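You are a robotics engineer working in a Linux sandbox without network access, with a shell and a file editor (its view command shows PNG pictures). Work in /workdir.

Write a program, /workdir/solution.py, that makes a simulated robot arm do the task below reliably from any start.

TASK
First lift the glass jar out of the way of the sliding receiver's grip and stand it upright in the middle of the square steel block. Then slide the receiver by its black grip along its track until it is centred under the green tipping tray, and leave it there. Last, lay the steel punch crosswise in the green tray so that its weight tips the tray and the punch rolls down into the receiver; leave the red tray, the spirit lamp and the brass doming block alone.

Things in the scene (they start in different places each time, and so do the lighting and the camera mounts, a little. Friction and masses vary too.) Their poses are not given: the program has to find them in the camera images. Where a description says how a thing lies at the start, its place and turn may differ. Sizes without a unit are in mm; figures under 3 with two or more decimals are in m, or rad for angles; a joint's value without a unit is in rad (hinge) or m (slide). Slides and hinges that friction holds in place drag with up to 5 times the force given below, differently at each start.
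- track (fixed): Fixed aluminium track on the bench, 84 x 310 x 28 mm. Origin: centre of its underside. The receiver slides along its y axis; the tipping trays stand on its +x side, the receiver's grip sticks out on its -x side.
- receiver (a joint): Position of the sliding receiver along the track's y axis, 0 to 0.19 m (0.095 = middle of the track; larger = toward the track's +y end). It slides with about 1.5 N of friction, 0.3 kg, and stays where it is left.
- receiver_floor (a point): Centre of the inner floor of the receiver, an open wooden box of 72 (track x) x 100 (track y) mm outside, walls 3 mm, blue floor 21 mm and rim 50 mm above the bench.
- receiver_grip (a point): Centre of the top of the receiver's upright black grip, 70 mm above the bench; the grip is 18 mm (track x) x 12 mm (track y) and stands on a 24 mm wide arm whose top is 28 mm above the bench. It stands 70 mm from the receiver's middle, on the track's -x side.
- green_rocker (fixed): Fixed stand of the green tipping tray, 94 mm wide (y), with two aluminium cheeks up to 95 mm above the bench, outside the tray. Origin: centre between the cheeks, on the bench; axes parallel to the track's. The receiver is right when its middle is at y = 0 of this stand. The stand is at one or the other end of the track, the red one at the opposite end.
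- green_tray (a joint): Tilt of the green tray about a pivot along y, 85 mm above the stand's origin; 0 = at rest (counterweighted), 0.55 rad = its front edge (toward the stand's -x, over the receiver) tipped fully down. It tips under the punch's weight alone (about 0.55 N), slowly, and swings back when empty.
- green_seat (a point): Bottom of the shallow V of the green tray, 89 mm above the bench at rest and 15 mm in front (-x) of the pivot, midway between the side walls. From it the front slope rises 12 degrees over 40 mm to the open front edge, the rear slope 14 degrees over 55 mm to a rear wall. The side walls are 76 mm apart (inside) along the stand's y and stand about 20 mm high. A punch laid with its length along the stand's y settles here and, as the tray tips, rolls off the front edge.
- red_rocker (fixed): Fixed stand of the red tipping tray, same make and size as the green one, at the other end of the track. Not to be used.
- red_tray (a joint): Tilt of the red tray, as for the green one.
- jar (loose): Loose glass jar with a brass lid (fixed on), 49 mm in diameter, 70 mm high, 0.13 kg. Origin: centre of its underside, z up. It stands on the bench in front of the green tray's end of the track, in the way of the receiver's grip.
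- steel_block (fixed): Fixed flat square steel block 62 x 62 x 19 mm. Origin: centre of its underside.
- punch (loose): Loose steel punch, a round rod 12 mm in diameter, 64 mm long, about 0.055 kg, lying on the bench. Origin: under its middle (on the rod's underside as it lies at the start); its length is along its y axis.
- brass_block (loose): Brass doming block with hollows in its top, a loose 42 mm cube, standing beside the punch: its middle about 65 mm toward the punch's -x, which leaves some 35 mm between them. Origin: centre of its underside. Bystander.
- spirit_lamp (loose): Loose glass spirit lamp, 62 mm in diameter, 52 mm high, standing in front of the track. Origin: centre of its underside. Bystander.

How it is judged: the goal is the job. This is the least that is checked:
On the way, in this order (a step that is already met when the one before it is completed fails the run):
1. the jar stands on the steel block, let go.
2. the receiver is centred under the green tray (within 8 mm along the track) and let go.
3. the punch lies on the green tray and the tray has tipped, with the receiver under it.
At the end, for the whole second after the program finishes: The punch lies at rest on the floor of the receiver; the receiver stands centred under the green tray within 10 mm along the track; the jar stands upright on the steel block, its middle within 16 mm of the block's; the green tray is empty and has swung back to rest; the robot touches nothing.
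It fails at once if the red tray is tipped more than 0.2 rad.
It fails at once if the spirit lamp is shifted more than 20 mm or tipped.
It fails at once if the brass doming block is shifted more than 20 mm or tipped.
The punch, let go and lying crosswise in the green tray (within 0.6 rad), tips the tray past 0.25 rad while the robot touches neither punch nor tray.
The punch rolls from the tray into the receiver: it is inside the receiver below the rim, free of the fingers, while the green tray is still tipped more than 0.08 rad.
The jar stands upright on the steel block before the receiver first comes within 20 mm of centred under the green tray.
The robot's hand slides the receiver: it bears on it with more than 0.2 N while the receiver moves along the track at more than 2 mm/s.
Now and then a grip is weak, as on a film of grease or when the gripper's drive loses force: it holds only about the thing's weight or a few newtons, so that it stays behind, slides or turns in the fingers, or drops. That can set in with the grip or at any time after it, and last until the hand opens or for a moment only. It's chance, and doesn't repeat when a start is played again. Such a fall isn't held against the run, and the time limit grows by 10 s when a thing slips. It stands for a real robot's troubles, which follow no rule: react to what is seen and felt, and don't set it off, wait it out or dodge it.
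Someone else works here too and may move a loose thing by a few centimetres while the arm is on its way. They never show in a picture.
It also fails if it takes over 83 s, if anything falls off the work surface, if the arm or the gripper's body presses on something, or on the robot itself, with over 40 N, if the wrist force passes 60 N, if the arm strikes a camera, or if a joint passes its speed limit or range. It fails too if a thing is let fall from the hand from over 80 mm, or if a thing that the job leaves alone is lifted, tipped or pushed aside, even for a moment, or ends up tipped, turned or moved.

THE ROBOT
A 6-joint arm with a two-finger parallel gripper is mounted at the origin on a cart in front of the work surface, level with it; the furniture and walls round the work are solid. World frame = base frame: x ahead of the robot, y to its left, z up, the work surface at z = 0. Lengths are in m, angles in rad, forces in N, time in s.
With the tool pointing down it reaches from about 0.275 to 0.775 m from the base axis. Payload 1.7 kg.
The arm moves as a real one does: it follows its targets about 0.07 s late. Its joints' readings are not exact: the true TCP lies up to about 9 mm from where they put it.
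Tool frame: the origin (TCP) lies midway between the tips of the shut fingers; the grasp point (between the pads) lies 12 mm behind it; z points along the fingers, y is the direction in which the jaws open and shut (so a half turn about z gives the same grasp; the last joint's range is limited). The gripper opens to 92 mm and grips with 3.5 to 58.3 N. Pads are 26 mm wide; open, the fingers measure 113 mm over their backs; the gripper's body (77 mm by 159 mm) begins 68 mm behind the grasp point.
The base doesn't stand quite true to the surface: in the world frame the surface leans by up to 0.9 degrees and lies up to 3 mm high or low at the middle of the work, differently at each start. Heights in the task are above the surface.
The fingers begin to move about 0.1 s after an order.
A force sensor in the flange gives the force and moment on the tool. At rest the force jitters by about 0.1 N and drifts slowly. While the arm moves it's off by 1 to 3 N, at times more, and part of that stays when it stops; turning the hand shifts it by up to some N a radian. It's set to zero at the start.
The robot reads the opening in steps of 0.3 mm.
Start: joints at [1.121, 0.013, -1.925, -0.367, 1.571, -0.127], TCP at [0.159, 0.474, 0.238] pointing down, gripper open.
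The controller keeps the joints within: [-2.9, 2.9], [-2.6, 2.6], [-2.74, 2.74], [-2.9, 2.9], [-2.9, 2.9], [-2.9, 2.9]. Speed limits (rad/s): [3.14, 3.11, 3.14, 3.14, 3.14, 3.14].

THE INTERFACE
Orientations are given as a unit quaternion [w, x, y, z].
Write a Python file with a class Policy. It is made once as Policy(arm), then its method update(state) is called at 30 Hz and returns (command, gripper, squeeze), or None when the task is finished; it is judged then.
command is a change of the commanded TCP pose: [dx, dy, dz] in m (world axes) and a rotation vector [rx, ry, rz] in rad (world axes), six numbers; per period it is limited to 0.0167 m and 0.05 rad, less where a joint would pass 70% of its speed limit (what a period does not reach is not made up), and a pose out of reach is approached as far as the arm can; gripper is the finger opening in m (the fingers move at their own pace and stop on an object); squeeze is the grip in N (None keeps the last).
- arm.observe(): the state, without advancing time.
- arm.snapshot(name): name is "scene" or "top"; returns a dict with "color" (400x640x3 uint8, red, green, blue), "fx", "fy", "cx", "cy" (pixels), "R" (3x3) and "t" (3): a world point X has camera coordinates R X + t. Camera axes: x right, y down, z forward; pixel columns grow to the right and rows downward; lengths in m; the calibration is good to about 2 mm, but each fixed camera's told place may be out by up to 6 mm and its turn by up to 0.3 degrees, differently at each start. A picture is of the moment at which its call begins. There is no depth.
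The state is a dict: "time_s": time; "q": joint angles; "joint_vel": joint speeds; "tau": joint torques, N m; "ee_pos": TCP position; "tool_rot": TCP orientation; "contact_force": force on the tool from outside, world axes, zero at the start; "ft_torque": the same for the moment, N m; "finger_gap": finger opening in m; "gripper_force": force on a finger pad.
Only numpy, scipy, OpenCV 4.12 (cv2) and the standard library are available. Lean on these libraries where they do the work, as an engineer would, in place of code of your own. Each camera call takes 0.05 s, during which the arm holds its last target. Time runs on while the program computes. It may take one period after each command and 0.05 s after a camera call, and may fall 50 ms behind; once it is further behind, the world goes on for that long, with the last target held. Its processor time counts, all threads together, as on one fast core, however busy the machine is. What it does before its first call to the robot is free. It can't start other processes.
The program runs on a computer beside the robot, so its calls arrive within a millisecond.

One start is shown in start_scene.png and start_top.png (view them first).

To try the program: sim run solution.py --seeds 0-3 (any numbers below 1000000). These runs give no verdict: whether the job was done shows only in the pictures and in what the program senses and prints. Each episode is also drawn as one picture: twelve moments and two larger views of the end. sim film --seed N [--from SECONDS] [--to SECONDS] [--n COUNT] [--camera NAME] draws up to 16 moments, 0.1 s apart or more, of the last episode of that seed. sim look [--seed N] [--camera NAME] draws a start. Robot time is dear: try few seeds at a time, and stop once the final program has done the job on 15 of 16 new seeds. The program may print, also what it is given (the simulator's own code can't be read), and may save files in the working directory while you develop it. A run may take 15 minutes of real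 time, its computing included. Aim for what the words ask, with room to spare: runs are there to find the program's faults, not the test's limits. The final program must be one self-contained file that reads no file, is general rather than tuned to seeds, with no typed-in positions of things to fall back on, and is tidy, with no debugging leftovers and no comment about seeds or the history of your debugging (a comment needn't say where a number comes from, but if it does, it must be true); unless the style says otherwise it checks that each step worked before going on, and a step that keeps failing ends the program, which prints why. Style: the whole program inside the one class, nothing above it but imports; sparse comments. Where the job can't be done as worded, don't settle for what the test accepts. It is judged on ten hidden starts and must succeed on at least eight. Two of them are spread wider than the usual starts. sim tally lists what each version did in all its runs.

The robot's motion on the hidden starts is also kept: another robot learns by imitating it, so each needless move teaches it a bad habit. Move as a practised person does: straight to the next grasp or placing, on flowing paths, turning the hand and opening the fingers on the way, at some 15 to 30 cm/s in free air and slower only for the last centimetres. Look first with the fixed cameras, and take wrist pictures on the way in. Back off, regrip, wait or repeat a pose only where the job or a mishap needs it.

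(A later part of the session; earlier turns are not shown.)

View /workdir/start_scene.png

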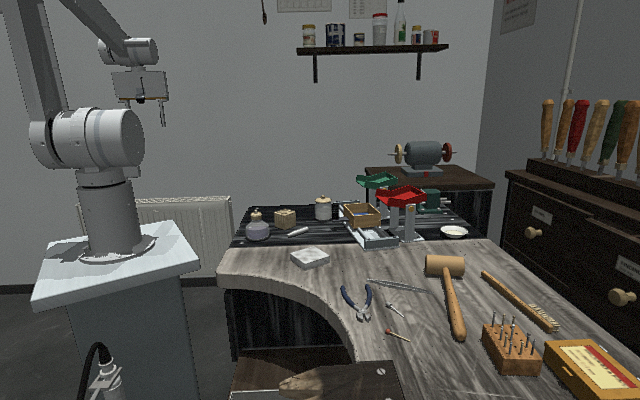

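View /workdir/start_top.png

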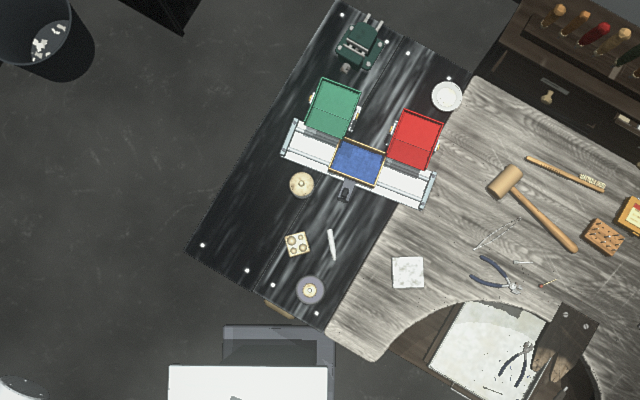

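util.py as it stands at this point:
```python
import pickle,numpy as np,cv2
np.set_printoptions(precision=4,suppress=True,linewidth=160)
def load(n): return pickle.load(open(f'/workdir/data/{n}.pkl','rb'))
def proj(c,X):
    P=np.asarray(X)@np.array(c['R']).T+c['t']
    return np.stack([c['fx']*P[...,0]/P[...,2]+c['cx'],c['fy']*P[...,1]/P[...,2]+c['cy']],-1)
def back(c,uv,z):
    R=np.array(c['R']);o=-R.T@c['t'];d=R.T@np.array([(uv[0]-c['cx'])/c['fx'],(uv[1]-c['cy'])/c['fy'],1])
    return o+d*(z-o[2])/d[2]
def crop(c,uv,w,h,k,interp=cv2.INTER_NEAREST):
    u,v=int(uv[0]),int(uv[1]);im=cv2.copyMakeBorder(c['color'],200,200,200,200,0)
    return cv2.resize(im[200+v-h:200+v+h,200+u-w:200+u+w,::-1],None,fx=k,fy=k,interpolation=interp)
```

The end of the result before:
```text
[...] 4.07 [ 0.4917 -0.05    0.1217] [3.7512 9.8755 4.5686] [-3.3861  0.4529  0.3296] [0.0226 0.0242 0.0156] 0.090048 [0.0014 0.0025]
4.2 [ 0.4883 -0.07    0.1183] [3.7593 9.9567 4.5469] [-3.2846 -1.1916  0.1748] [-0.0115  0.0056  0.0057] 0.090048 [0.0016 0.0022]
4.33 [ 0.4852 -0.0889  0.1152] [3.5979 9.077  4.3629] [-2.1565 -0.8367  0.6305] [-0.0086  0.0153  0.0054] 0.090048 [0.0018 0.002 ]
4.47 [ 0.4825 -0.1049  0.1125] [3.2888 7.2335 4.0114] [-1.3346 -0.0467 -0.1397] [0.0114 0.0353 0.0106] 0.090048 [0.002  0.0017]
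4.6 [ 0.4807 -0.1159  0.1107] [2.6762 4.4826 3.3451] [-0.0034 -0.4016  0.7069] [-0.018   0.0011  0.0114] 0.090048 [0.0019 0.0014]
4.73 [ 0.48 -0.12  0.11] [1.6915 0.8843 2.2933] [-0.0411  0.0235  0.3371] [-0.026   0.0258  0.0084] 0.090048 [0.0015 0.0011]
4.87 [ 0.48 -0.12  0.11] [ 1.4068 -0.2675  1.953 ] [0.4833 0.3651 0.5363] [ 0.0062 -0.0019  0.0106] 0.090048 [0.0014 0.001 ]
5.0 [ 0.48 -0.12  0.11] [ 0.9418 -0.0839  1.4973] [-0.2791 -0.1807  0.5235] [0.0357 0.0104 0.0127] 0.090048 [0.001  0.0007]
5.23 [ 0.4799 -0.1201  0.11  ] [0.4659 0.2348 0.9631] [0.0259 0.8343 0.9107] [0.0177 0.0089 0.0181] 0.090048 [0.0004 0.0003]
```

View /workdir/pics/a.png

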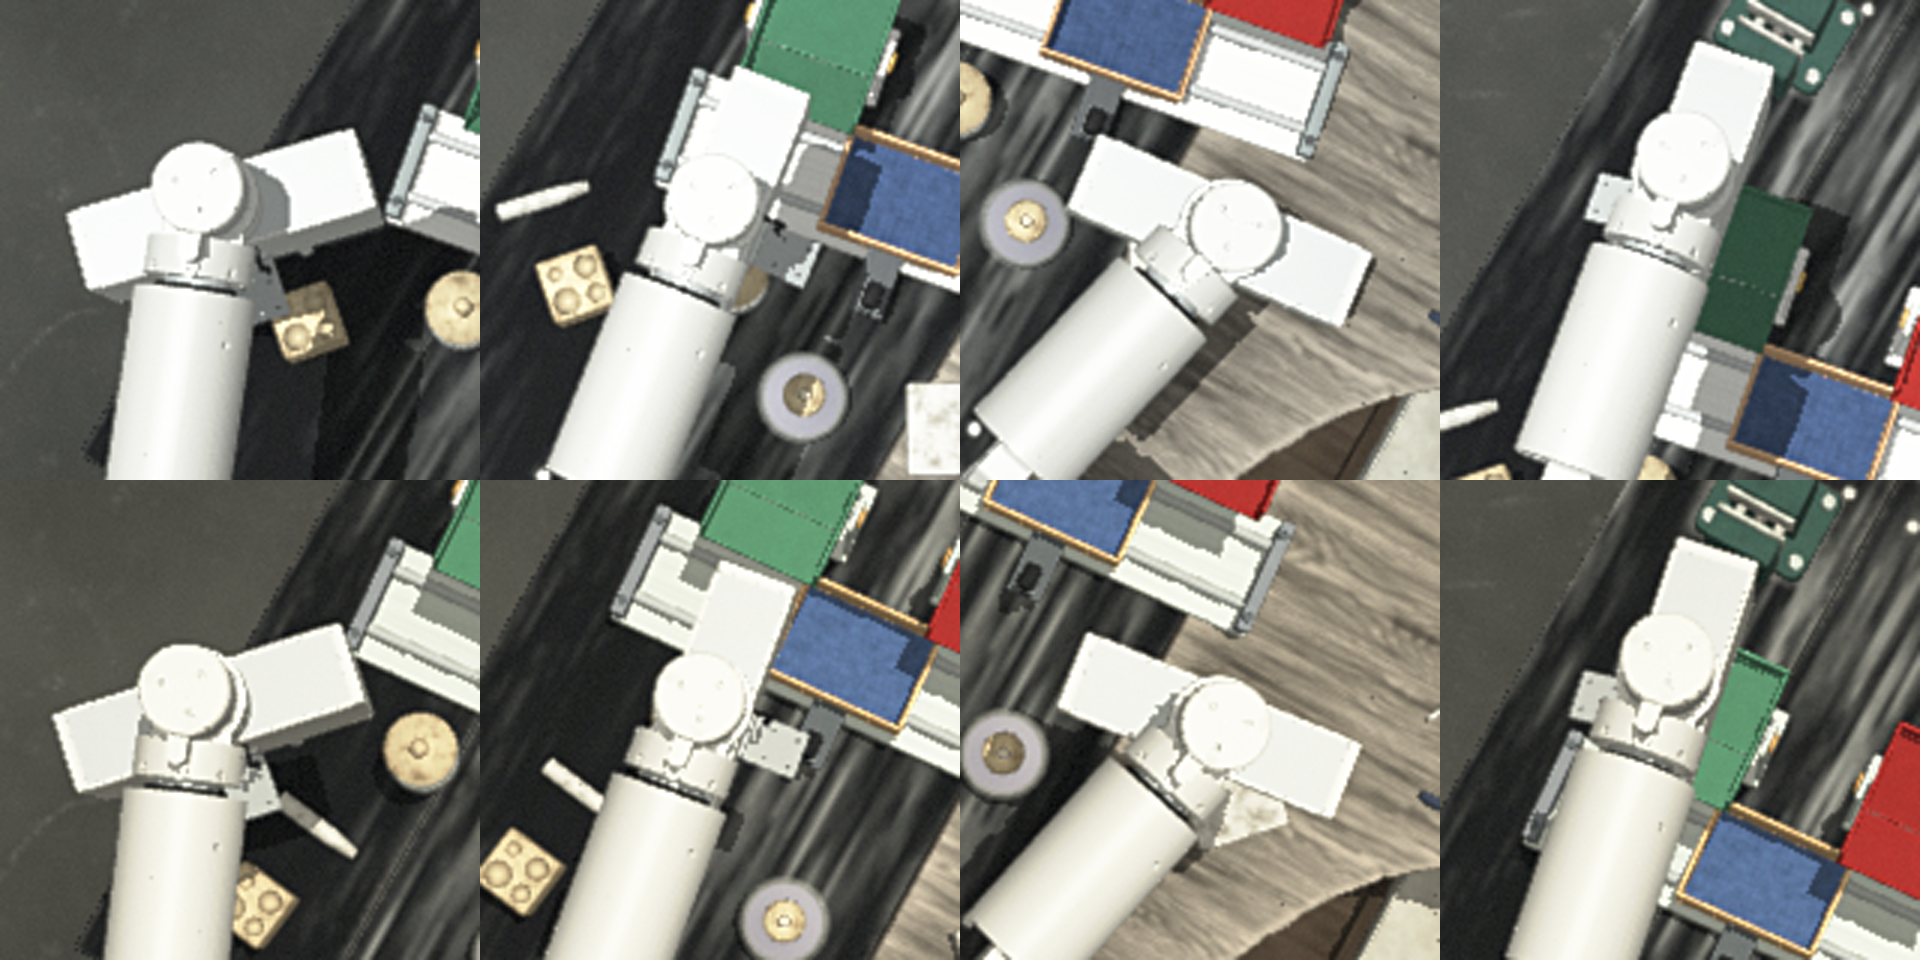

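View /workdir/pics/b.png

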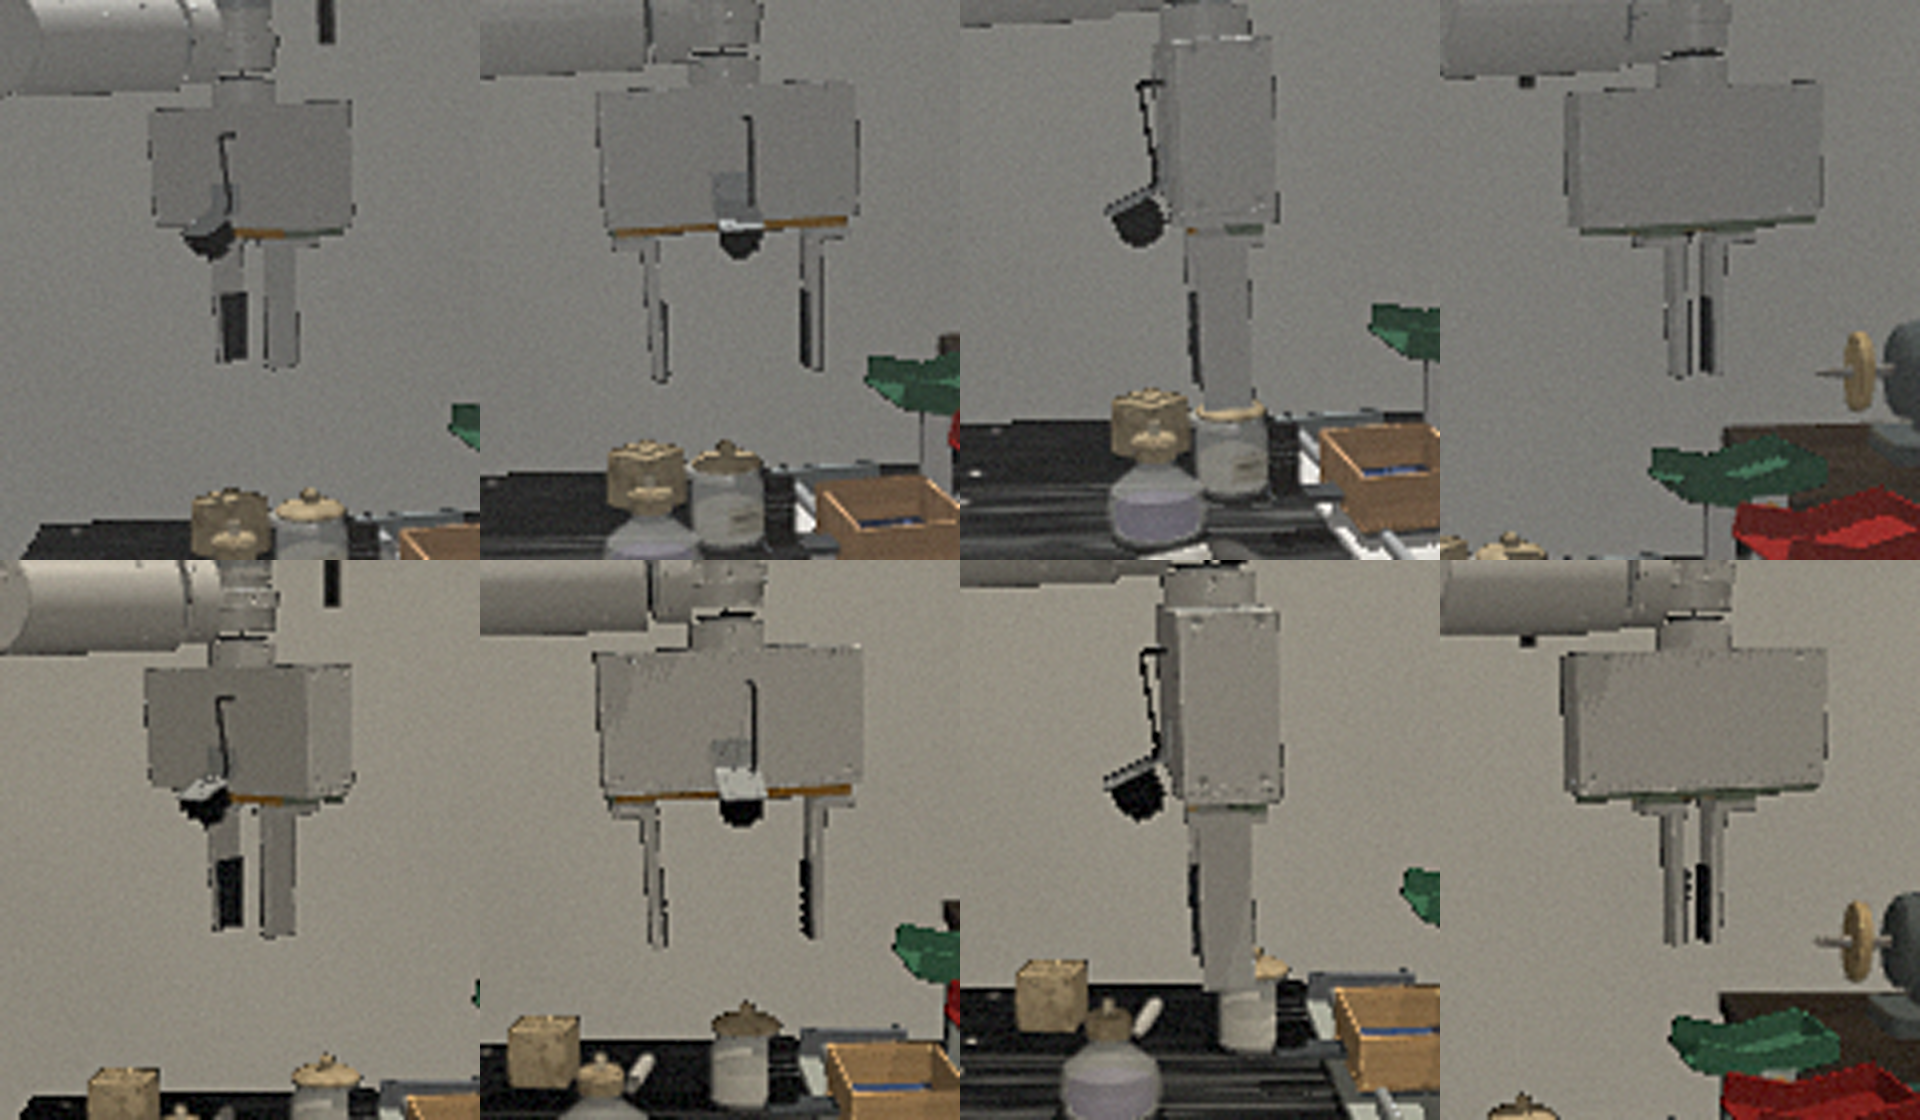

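```bash
cd /workdir; python3 - <<'E'
from util import *
d=load('h0')
cv2.imwrite('pics/a.png',np.vstack([np.hstack([d['pics'][i][n]['color'][...,::-1] for i in(1,3,4)]) for n in('top','scene')]))
for p in d['pics']: print(p['state']['q'],p['state']['ee_pos'],p['state']['time_s'])
L=d['log'];q=np.array([l['q'] for l in L]);P=np.array([l['ee_pos'] for l in L])
r=P[:,0]*np.cos(q[:,0])+P[:,1]*np.sin(q[:,0]);print('lat',np.mean(-P[:,0]*np.sin(q[:,0])+P[:,1]*np.cos(q[:,0])))
a=q[:,1];b=a-q[:,2]
print(np.linalg.lstsq(np.c_[np.sin(a),np.sin(b),a*0+1],r)[:2],np.linalg.lstsq(np.c_[np.cos(a),np.cos(b),a*0+1],P[:,2])[:2])
# side view of the hand, rectified in tool coordinates (1px=0.5mm)
out=[]
for s in(0,1):
  for i,face in((2,-.025),(4,.025),(3,None)):
    p=load(f'h{s}')['pics'][i];st=p['state'];y=2*np.arctan2(st['tool_rot'][2],st['tool_rot'][1])
    ex=np.array([np.cos(y),np.sin(y),0]);ey=np.array([-np.sin(y),np.cos(y),0])
    U,V=np.meshgrid(np.arange(-.1,.1,.0007),np.arange(.3,-.02,-.0005))
    X=st['ee_pos']+V[...,None]*[0,0,1]+(U[...,None]*ey+face*ex if face else U[...,None]*ex)
    uv=proj(p['scene'],X).astype('f4');im=cv2.remap(p['scene']['color'][...,::-1],uv,None,cv2.INTER_CUBIC);im=cv2.convertScaleAbs(im,alpha=1.6)
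    for k in range(0,640,40): im[k,:12]=(0,0,255);cv2.putText(im,str(300-k//2),(14,k+4),0,.35,(0,0,255))
    out.append(im)
cv2.imwrite('pics/b.png',np.hstack(out))
E
```

View /workdir/pics/a.png

View /workdir/pics/b.png

```text
[ 1.1212  0.0133 -1.926  -0.3672  1.5708 -0.1268] [0.1585 0.4739 0.238 ] 0.0
[-0.1265  0.214  -2.1059 -0.7487  1.5708 -0.4266] [0.4999 0.0002 0.1304] 3.4333
[-0.3726  0.2526 -2.1433 -0.8266  1.5708 -1.5722] [ 0.4806 -0.1199  0.1111] 5.1
[-0.7535  0.1779 -2.245  -0.8508  1.5708 -0.3534] [ 0.3797 -0.2695  0.11  ] 7.7
[-0.3479  0.4723 -1.618  -0.5213  1.5708  1.553 ] [ 0.6002 -0.1504  0.1613] 10.1333
lat 0.06324121553016787
(array([0.3181, 0.3191, 0.195 ]), array([0.0003])) (array([0.2999, 0.3149, 0.052 ]), array([0.0002]))
```

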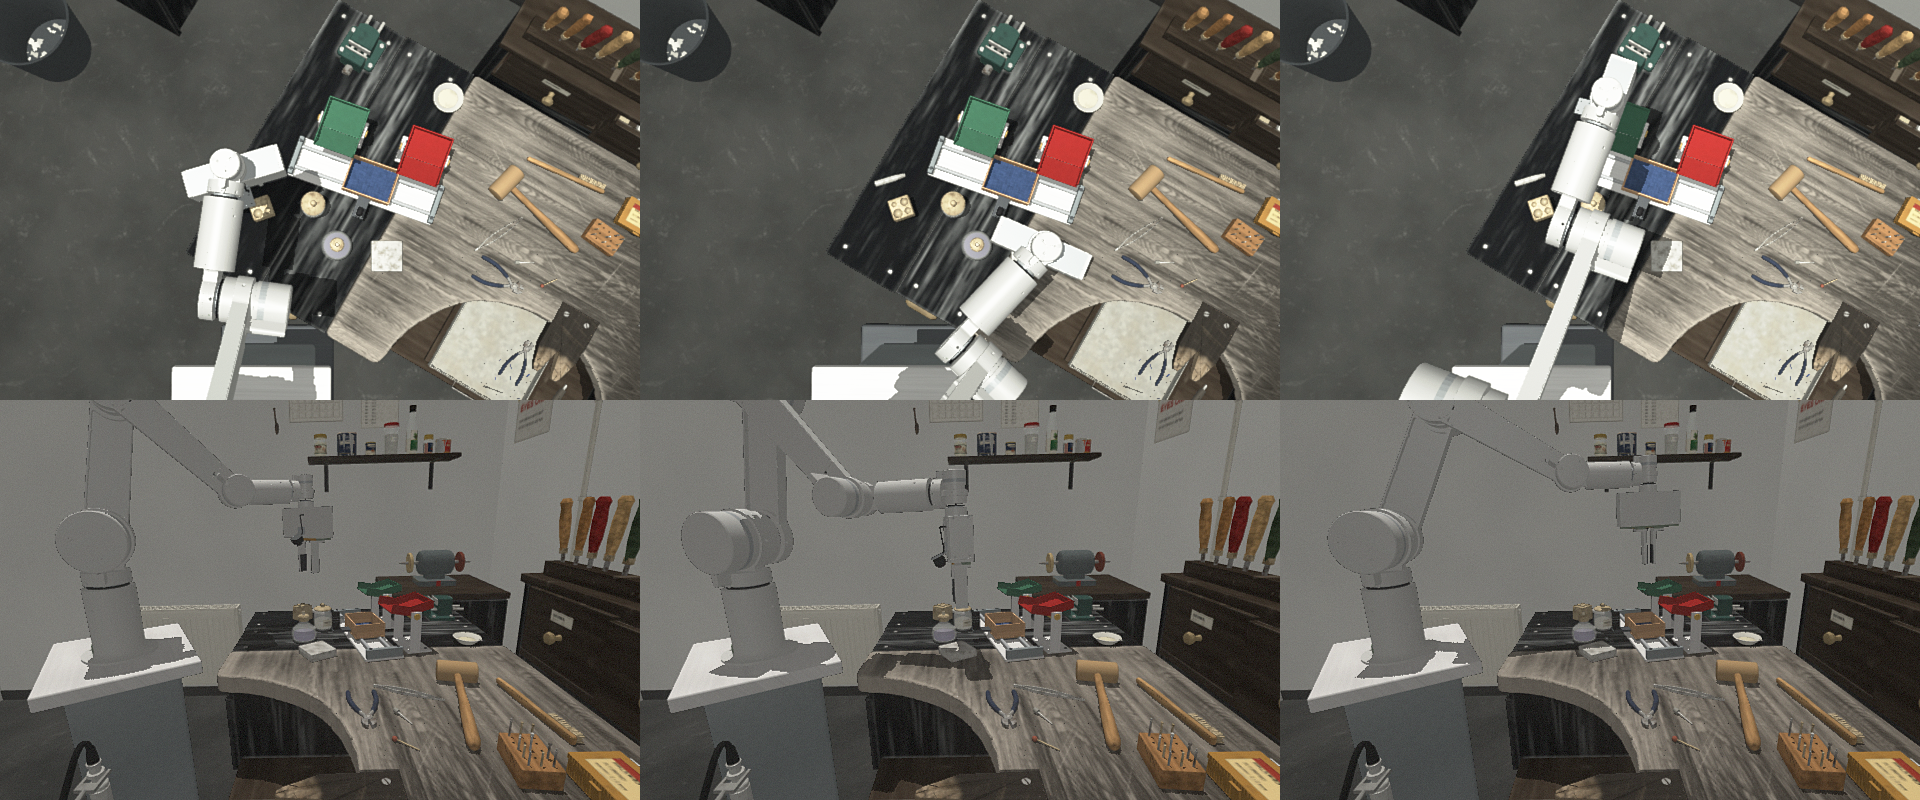

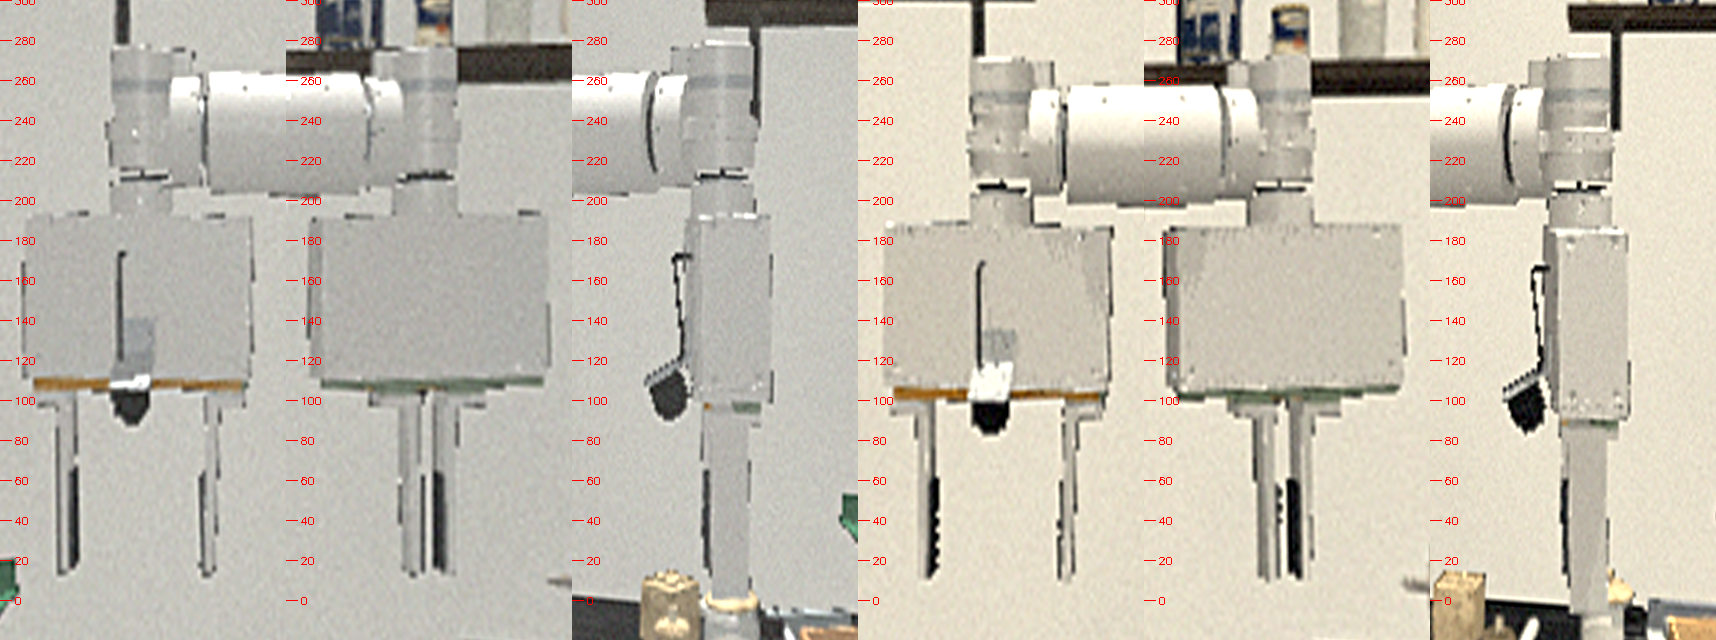

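```bash
cd /workdir; cat > vis.py <<'E'
from util import *
import time
def rot(a): return np.array([[np.cos(a),-np.sin(a),0],[np.sin(a),np.cos(a),0],[0,0,1]])
def edge(a,b,step=.004):
    a,b=np.array(a,float),np.array(b,float);d=b-a;L=np.hypot(*d[:2]);n=max(3,round(L/step))
    return np.c_[a+np.outer((np.arange(n)+1)/(n+1),d),np.tile([d[1]/L,-d[0]/L,0],(n,1))]
def poly(c): return np.vstack([edge(a,b) for a,b in zip(c,c[1:]+c[:1])])
def box(w,l,z): return poly([(w/2,-l/2,z),(w/2,l/2,z),(-w/2,l/2,z),(-w/2,-l/2,z)])
def ring(r,z):
    a=np.arange(36)*np.pi/18;n=np.c_[np.cos(a),np.sin(a),0*a];return np.c_[n*r+[0,0,z],n]
def place(sh,p): R=rot(p[2]);return sh[:,:3]@R.T+[p[0],p[1],0],sh[:,3:]@R.T
def sample(c,img,X): return cv2.remap(img,proj(c,X).astype('f4'),None,cv2.INTER_CUBIC,borderMode=cv2.BORDER_REPLICATE)
def fit(c,img,sh,pose,thr,reaches=(.006,.004,.003)):
    pose=np.array(pose,float);grow=0
    for reach in reaches:
        P,N=place(sh,pose);s=np.arange(-reach-.001,reach+.0011,.00025)
        pr=sample(c,img,P[:,None]+s[:,None]*N[:,None]);drop=pr[:,:-8]-pr[:,8:]
        k=drop.argmax(1);e=s[4:-4][k];ok=(drop.max(1)>thr)&(k>0)&(k<drop.shape[1]-1)
        d=P[:,:2]-pose[:2];A=np.c_[N[:,:2],(d[:,0]*N[:,1]-d[:,1]*N[:,0])/.03,np.ones(len(P))];w=ok*1.
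        for _ in range(6):
            x=np.linalg.solve(A.T@(A*w[:,None])+.05*np.eye(4),A.T@(w*e));r=e-A@x;w=ok/(1+(r/.0008)**2)
        pose+=x[:3]/[1,1,.03]
    return pose,np.mean(ok&(abs(r)<.0012)),x[3],np.where(ok,r+x[3],np.nan)
def search(c,img,sh,centre,rad,yaws,thr):
    z=sh[:,2].mean();m=int(np.hypot(sh[:,0],sh[:,1]).max()/.002)+1;n=int(rad/.002)
    g=np.arange(-n-m,n+m+1)*.002;X=np.stack(np.broadcast_arrays(centre[0]+g[:,None],centre[1]+g,z),-1)
    o=sample(c,img,X);G=np.dstack([cv2.Sobel(o,-1,0,1),cv2.Sobel(o,-1,1,0)])/4
    G/=np.maximum(np.linalg.norm(G,axis=2,keepdims=True),thr)
    S=[]
    for y in yaws:
        P,N=place(sh,(0,0,y));K=np.zeros((2*m+1,2*m+1,2),'f4');ij=np.rint(P[:,:2]/.002).astype(int)+m
        np.add.at(K,(ij[:,0],ij[:,1]),-N[:,:2]/len(P));S.append(cv2.matchTemplate(G,K,cv2.TM_CCORR))
    S=np.array(S);B=S.max(0);out=[]
    for _ in range(3):
        i,j=np.unravel_index(B.argmax(),B.shape);out.append((float(B[i,j]),np.array([centre[0]+(i-n)*.002,centre[1]+(j-n)*.002,yaws[S[:,i,j].argmax()]])));cv2.circle(B,(int(j),int(i)),12,0,-1)
    return out
def feats(c):
    r,g,b=cv2.split(c['color'].astype('f4'));s=r+g+b+30
    return dict(white=b,brass=r-b,green=(g-r)/s*400,red=(r-g)/s*200,wood=(r-b)/s*400,blue=(b-r)/s*400)
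def tray(w=.0405):
    return poly([(.056,-w,.122),(.056,w,.122),(0,w,.109),(-.040,w,.100),(-.040,-w,.100),(0,-w,.109)])
E
cat > t1.py <<'E'
from vis import *
for s in range(12):
    c=load(f's{s}')['top'];F=feats(c);print('seed',s);R={}
    for n,f,sh,yaws in [('green','green',tray(),np.arange(-1.2,.6,.1)),('red','red',tray(),np.arange(-1.2,.6,.1)),('recv','wood',box(.072,.1,.05),np.arange(-1.2,.6,.1)),('jar','brass',ring(.0245,.06),[0]),('brass','brass',box(.042,.042,.042),np.arange(0,1.57,.13)),('lamp','brass',ring(.014,.05),[0]),('steel','white',box(.062,.062,.019),np.arange(0,1.57,.1)),('punch','white',box(.011,.064,.007),np.arange(0,3.14,.1))]:
        t=time.process_time();o=search(c,F[f],sh,(.5,-.15),.28,yaws,30);t=time.process_time()-t
        p,sup,g,r=fit(c,F[f],sh,o[0][1],8);R[n]=p
        print('  ',n,[round(x[0],2) for x in o],p,round(sup,2),round(g*1e3,1),round(t,3))
    y=R['green']-R['red'];a=np.arctan2(-y[0],y[1]);m=(R['green']+R['red'])/2
    print('  yaw',round(a,4),{k:((v-m)@rot(a))[:2].round(4) for k,v in R.items()})
E
OMP_NUM_THREADS=1 python3 t1.py
```

```text
seed 0
   green [0.72, 0.47, 0.39] [ 0.6142 -0.1748 -0.343 ] 0.76 0.2 0.157
   red [0.77, 0.45, 0.44] [ 0.5578 -0.3332 -0.3393] 0.76 0.2 0.144
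   recv [0.73, 0.55, 0.51] [ 0.5259 -0.237  -0.3389] 0.8 -0.0 0.141
   jar [1.0, 0.66, 0.35] [ 0.4788 -0.1218 -0.    ] 1.0 -0.2 0.017
   brass [0.75, 0.56, 0.53] [ 0.4721 -0.0173  0.3413] 0.92 0.7 0.13
   lamp [0.98, 0.6, 0.46] [ 0.3983 -0.1694 -0.    ] 1.0 0.1 0.014
   steel [0.98, 0.71, 0.66] [ 0.377  -0.2701  0.0014] 0.98 -0.6 0.161
   punch [0.98, 0.9, 0.88] [0.5334 0.0089 0.2958] 0.95 0.1 0.312
  yaw -0.3418 {'green': array([-0.    ,  0.0841]), 'red': array([-0.    , -0.0841]), 'recv': array([-0.0623, -0.0042]), 'jar': array([-0.1453,  0.0886]), 'brass': array([-0.1867,  0.1848]), 'lamp': array([-0.2052,  0.0168]), 'steel': array([-0.1915, -0.0852]), 'punch': array([-0.1377,  0.23  ])}
seed 1
   green [0.74, 0.5, 0.39] [ 0.6291 -0.1586 -0.4537] 0.77 -0.0 0.114
   red [0.82, 0.41, 0.4] [ 0.5615 -0.3    -0.4397] 0.95 -0.1 0.118
   recv [0.66, 0.48, 0.47] [ 0.5404 -0.2036 -0.4587] 0.65 1.3 0.121
   jar [1.0, 0.7, 0.38] [ 0.4997 -0.0939 -0.    ] 1.0 -0.6 0.015
   brass [0.97, 0.67, 0.51] [0.4012 0.0206 0.9137] 1.0 0.3 0.125
   lamp [0.99, 0.55, 0.47] [ 0.365  -0.1545  0.    ] 1.0 -0.1 0.015
   steel [0.99, 0.71, 0.66] [ 0.335  -0.3064  0.2931] 1.0 -0.4 0.161
   punch [0.97, 0.88, 0.88] [ 0.454  -0.0207  2.4836] 0.89 0.2 0.326
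  yaw -0.4458 {'green': array([-0.    ,  0.0784]), 'red': array([ 0.    , -0.0784]), 'recv': array([-0.0606, -0.0005]), 'jar': array([-0.1446,  0.0809]), 'brass': array([-0.2828,  0.1418]), 'lamp': array([-0.24  , -0.0318]), 'steel': array([-0.2016, -0.1818]), 'punch': array([-0.2174,  0.1273])}
seed 2
   green [0.84, 0.4, 0.4] [ 0.6114 -0.1486 -0.3224] 0.77 0.2 0.124
   red [0.88, 0.41, 0.39] [ 0.5602 -0.306  -0.3083] 0.89 0.3 0.122
   recv [0.8, 0.51, 0.5] [ 0.5311 -0.2014 -0.3033] 0.64 1.8 0.123
   jar [0.99, 0.56, 0.39] [ 0.4735 -0.098  -0.    ] 1.0 -0.2 0.015
   brass [0.91, 0.58, 0.51] [0.3994 0.0463 1.06  ] 0.98 0.8 0.124
   lamp [0.98, 0.56, 0.48] [ 0.3903 -0.1759 -0.    ] 1.0 0.0 0.014
   steel [0.98, 0.72, 0.67] [ 0.3491 -0.2875  1.5206] 0.98 -0.2 0.156
   punch [0.98, 0.9, 0.89] [0.4702 0.0388 2.8213] 0.82 0.1 0.309
  yaw -0.3142 {'green': array([0.    , 0.0828]), 'red': array([ 0.    , -0.0828]), 'recv': array([-0.06  ,  0.0077]), 'jar': array([-0.1467,  0.0883]), 'brass': array([-0.2618,  0.2025]), 'lamp': array([-0.2018, -0.0115]), 'steel': array([-0.2065, -0.1304]), 'punch': array([-0.1922,  0.2173])}
seed 3
   green [0.75, 0.4, 0.39] [ 0.6217 -0.172  -0.3046] 0.81 0.3 0.122
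   red [0.78, 0.42, 0.41] [ 0.5742 -0.3272 -0.2866] 0.94 0.4 0.119
   recv [0.79, 0.53, 0.5] [ 0.5346 -0.2454 -0.3159] 0.7 -0.7 0.114
   jar [1.0, 0.65, 0.41] [ 0.4815 -0.1258  0.    ] 1.0 -0.6 0.015
   brass [0.89, 0.67, 0.62] [ 0.4311 -0.0406  0.2022] 0.95 0.4 0.123
   lamp [0.99, 0.5, 0.47] [ 0.3605 -0.1514  0.    ] 0.97 -0.1 0.013
   steel [0.99, 0.7, 0.69] [ 0.3243 -0.31    0.2104] 1.0 -0.5 0.161
   punch [0.97, 0.9, 0.88] [0.4219 0.0253 1.6409] 0.95 -0.1 0.304
  yaw -0.2972 {'green': array([0.    , 0.0812]), 'red': array([-0.    , -0.0812]), 'recv': array([-0.0618, -0.0146]), 'jar': array([-0.1476,  0.0842]), 'brass': array([-0.2207,  0.1509]), 'lamp': array([-0.2558,  0.0243]), 'steel': array([-0.244, -0.138]), 'punch': array([-0.2488,  0.2112])}
seed 4
   green [0.86, 0.42, 0.4] [ 0.5702 -0.1683 -0.5455] 0.76 0.0 0.121
   red [0.88, 0.44, 0.41] [ 0.4891 -0.3028 -0.5398] 0.88 0.0 0.12
   recv [0.69, 0.49, 0.46] [ 0.4766 -0.2073 -0.5419] 0.67 1.1 0.12
   jar [0.99, 0.61, 0.38] [ 0.4471 -0.0958  0.    ] 1.0 -0.6 0.014
   brass [0.94, 0.62, 0.56] [0.4682 0.0414 1.4242] 1.0 0.3 0.125
   lamp [0.97, 0.51, 0.47] [ 0.3473 -0.1396  0.    ] 1.0 -0.1 0.015
   steel [0.97, 0.73, 0.7] [ 0.2863 -0.3076  0.2626] 1.0 -0.5 0.158
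   punch [0.97, 0.89, 0.89] [ 0.4535 -0.0253  1.5504] 0.89 0.0 0.303
  yaw -0.5424 {'green': array([-0.    ,  0.0786]), 'red': array([-0.    , -0.0786]), 'recv': array([-0.0601, -0.0032]), 'jar': array([-0.1429,  0.0771]), 'brass': array([-0.1956,  0.2054]), 'lamp': array([-0.2057, -0.0119]), 'steel': array([-0.1712, -0.1874]), 'punch': array([-0.1737,  0.1407])}
seed 5
   green [0.83, 0.42, 0.4] [ 0.6418 -0.2136 -0.4904] 0.76 -0.2 0.12
   red [0.95, 0.46, 0.41] [ 0.57   -0.3497 -0.4712] 0.84 -0.2 0.12
   recv [0.78, 0.54, 0.52] [ 0.5451 -0.2659 -0.5094] 0.62 0.0 0.12
   jar [1.0, 0.62, 0.35] [ 0.5182 -0.1432  0.    ] 1.0 -0.7 0.014
   brass [0.94, 0.69, 0.53] [ 0.4694 -0.0437  1.43  ] 0.95 0.2 0.124
   lamp [0.99, 0.48, 0.48] [ 0.4123 -0.1667  0.    ] 1.0 -0.2 0.014
   steel [0.98, 0.71, 0.71] [ 0.3405 -0.3218  1.4294] 1.0 -0.7 0.158
   punch [0.97, 0.9, 0.87] [ 0.5391 -0.0482  0.0885] 0.92 -0.1 0.308
  yaw -0.4855 {'green': array([-0.    ,  0.0769]), 'red': array([-0.    , -0.0769]), 'recv': array([-0.0611, -0.0145]), 'jar': array([-0.1421,  0.0815]), 'brass': array([-0.2317,  0.1467]), 'lamp': array([-0.2249,  0.0113]), 'steel': array([-0.216 , -0.1593]), 'punch': array([-0.1681,  0.1753])}
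seed 6
   green [0.69, 0.39, 0.38] [ 0.6654 -0.2065 -0.4754] 0.84 0.0 0.12
   red [0.8, 0.43, 0.37] [ 0.5875 -0.3602 -0.47  ] 0.84 -0.1 0.122
   recv [0.62, 0.51, 0.47] [ 0.5751 -0.2442 -0.4592] 0.67 -0.1 0.118
   jar [1.0, 0.55, 0.41] [ 0.5378 -0.1375 -0.    ] 1.0 -0.7 0.015
   brass [0.86, 0.7, 0.51] [0.4129 0.0589 0.9774] 1.0 0.2 0.125
   lamp [1.0, 0.51, 0.48] [ 0.4299 -0.1568  0.    ] 1.0 -0.2 0.015
   steel [0.97, 0.73, 0.7] [ 0.3315 -0.3158  1.437 ] 0.98 -0.4 0.158
   punch [0.98, 0.91, 0.88] [0.4708 0.0263 2.698 ] 0.89 0.0 0.315
  yaw -0.4693 {'green': array([0.    , 0.0862]), 'red': array([ 0.    , -0.0862]), 'recv': array([-0.0636,  0.0117]), 'jar': array([-0.145 ,  0.0899]), 'brass': array([-0.3452,  0.2087]), 'lamp': array([-0.2326,  0.024 ]), 'steel': array([-0.2484, -0.1623]), 'punch': array([-0.2789,  0.2058])}
seed 7
   green [0.72, 0.38, 0.38] [ 0.6434 -0.183  -0.4888] 0.8 0.2 0.123
   red [0.86, 0.43, 0.4] [ 0.5661 -0.3294 -0.4804] 0.84 0.3 0.124
   recv [0.86, 0.52, 0.51] [ 0.5542 -0.2183 -0.4811] 0.86 -0.1 0.119
   jar [1.0, 0.58, 0.35] [ 0.5127 -0.1195  0.    ] 1.0 -0.6 0.015
   brass [0.87, 0.62, 0.53] [0.4779 0.0213 0.7512] 1.0 0.3 0.128
   lamp [0.99, 0.57, 0.5] [ 0.3704 -0.1353  0.    ] 1.0 -0.1 0.014
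   steel [0.98, 0.74, 0.71] [ 0.358  -0.2628  0.2901] 1.0 -0.5 0.158
   punch [0.98, 0.91, 0.88] [ 0.5292 -0.0253  2.3542] 0.89 0.1 0.303
  yaw -0.4859 {'green': array([0.    , 0.0828]), 'red': array([ 0.    , -0.0828]), 'recv': array([-0.0624,  0.0099]), 'jar': array([-0.1452,  0.0779]), 'brass': array([-0.2418,  0.1861]), 'lamp': array([-0.2637, -0.0025]), 'steel': array([-0.2151, -0.1211]), 'punch': array([-0.1746,  0.1689])}
seed 8
   green [0.76, 0.43, 0.4] [ 0.6245 -0.1694 -0.3029] 0.78 0.1 0.117
   red [0.84, 0.47, 0.42] [ 0.5797 -0.3187 -0.2882] 0.92 0.3 0.118
   recv [0.82, 0.5, 0.5] [ 0.5451 -0.2137 -0.2903] 0.81 -0.5 0.117
   jar [1.0, 0.68, 0.37] [ 0.4848 -0.1267  0.    ] 1.0 -0.5 0.014
   brass [0.92, 0.69, 0.58] [0.4312 0.0125 1.1625] 0.98 0.3 0.121
   lamp [0.96, 0.52, 0.5] [ 0.3932 -0.1677  0.    ] 1.0 -0.1 0.015
   steel [0.96, 0.72, 0.71] [ 0.3963 -0.265   1.5388] 0.97 -0.3 0.158
   punch [0.98, 0.91, 0.88] [ 0.4899 -0.0209  2.6072] 0.89 0.0 0.305
  yaw -0.2919 {'green': array([-0.    ,  0.0779]), 'red': array([-0.    , -0.0779]), 'recv': array([-0.0633,  0.0126]), 'jar': array([-0.1461,  0.0786]), 'brass': array([-0.2375,  0.1965]), 'lamp': array([-0.2221,  0.013 ]), 'steel': array([-0.1911, -0.0793]), 'punch': array([-0.1716,  0.1814])}
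seed 9
   green [0.78, 0.45, 0.44] [ 0.6004 -0.1362 -0.2876] 0.77 0.0 0.116
   red [0.92, 0.48, 0.46] [ 0.5532 -0.2989 -0.2747] 0.92 0.0 0.119
   recv [0.8, 0.5, 0.5] [ 0.5199 -0.1969 -0.2828] 0.65 1.6 0.118
   jar [0.99, 0.61, 0.43] [ 0.4596 -0.0949 -0.    ] 1.0 -0.7 0.015
   brass [0.98, 0.71, 0.61] [0.3942 0.0165 0.8644] 1.0 0.2 0.124
   lamp [0.99, 0.58, 0.48] [ 0.3687 -0.1541 -0.    ] 1.0 -0.1 0.014
   steel [0.97, 0.65, 0.64] [ 0.3272 -0.2927  1.4303] 1.0 -0.3 0.15
   punch [0.97, 0.9, 0.88] [ 0.457  -0.0081  2.5704] 0.92 -0.1 0.301
  yaw -0.2822 {'green': array([-0.    ,  0.0847]), 'red': array([-0.    , -0.0847]), 'recv': array([-0.0604,  0.0039]), 'jar': array([-0.1467,  0.0852]), 'brass': array([-0.2405,  0.1739]), 'lamp': array([-0.2175,  0.003 ]), 'steel': array([-0.2188, -0.1417]), 'punch': array([-0.1734,  0.1678])}
seed 10
   green [0.8, 0.45, 0.45] [ 0.6772 -0.1449 -0.5273] 0.74 -0.1 0.12
   red [0.9, 0.43, 0.41] [ 0.5996 -0.28   -0.5143] 0.85 -0.2 0.124
   recv [0.72, 0.51, 0.5] [ 0.5835 -0.1856 -0.5566] 0.62 0.8 0.121
   jar [1.0, 0.69, 0.37] [ 0.5558 -0.0678  0.    ] 1.0 -0.8 0.015
   brass [0.92, 0.73, 0.53] [0.4295 0.0356 1.2253] 1.0 0.0 0.126
   lamp [0.99, 0.49, 0.49] [ 0.3157 -0.0849  0.    ] 1.0 -0.1 0.015
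   steel [1.0, 0.73, 0.71] [ 0.3907 -0.1764  0.2076] 1.0 -0.2 0.151
   punch [0.98, 0.93, 0.81] [0.4896 0.004  2.6973] 0.89 0.1 0.305
  yaw -0.5215 {'green': array([-0.    ,  0.0779]), 'red': array([ 0.    , -0.0779]), 'recv': array([-0.061 , -0.0042]), 'jar': array([-0.1436,  0.0842]), 'brass': array([-0.3047,  0.111 ]), 'lamp': array([-0.3433, -0.0502]), 'steel': array([-0.2327, -0.0921]), 'punch': array([-0.2368,  0.1135])}
seed 11
   green [0.77, 0.46, 0.45] [ 0.6485 -0.1265 -0.329 ] 0.84 -0.2 0.122
   red [0.86, 0.52, 0.46] [ 0.599  -0.2746 -0.3121] 0.84 -0.2 0.13
   recv [0.76, 0.51, 0.51] [ 0.5624 -0.1878 -0.3171] 0.66 0.2 0.125
   jar [1.0, 0.73, 0.38] [ 0.5076 -0.0802  0.    ] 1.0 -0.2 0.014
   brass [0.76, 0.59, 0.51] [0.4921 0.0047 1.3734] 0.92 0.7 0.122
   lamp [0.96, 0.58, 0.49] [ 0.3887 -0.1898  0.    ] 1.0 -0.1 0.014
   steel [0.99, 0.77, 0.72] [ 0.39   -0.283   0.1241] 0.98 0.1 0.162
   punch [0.98, 0.94, 0.9] [0.4286 0.0306 2.7189] 0.89 0.1 0.31
  yaw -0.3228 {'green': array([0.   , 0.078]), 'red': array([-0.   , -0.078]), 'recv': array([-0.0622, -0.0074]), 'jar': array([-0.1484,  0.0773]), 'brass': array([-0.1899,  0.1529]), 'lamp': array([-0.2263, -0.0644]), 'steel': array([-0.1955, -0.1523]), 'punch': array([-0.2583,  0.1573])}
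```

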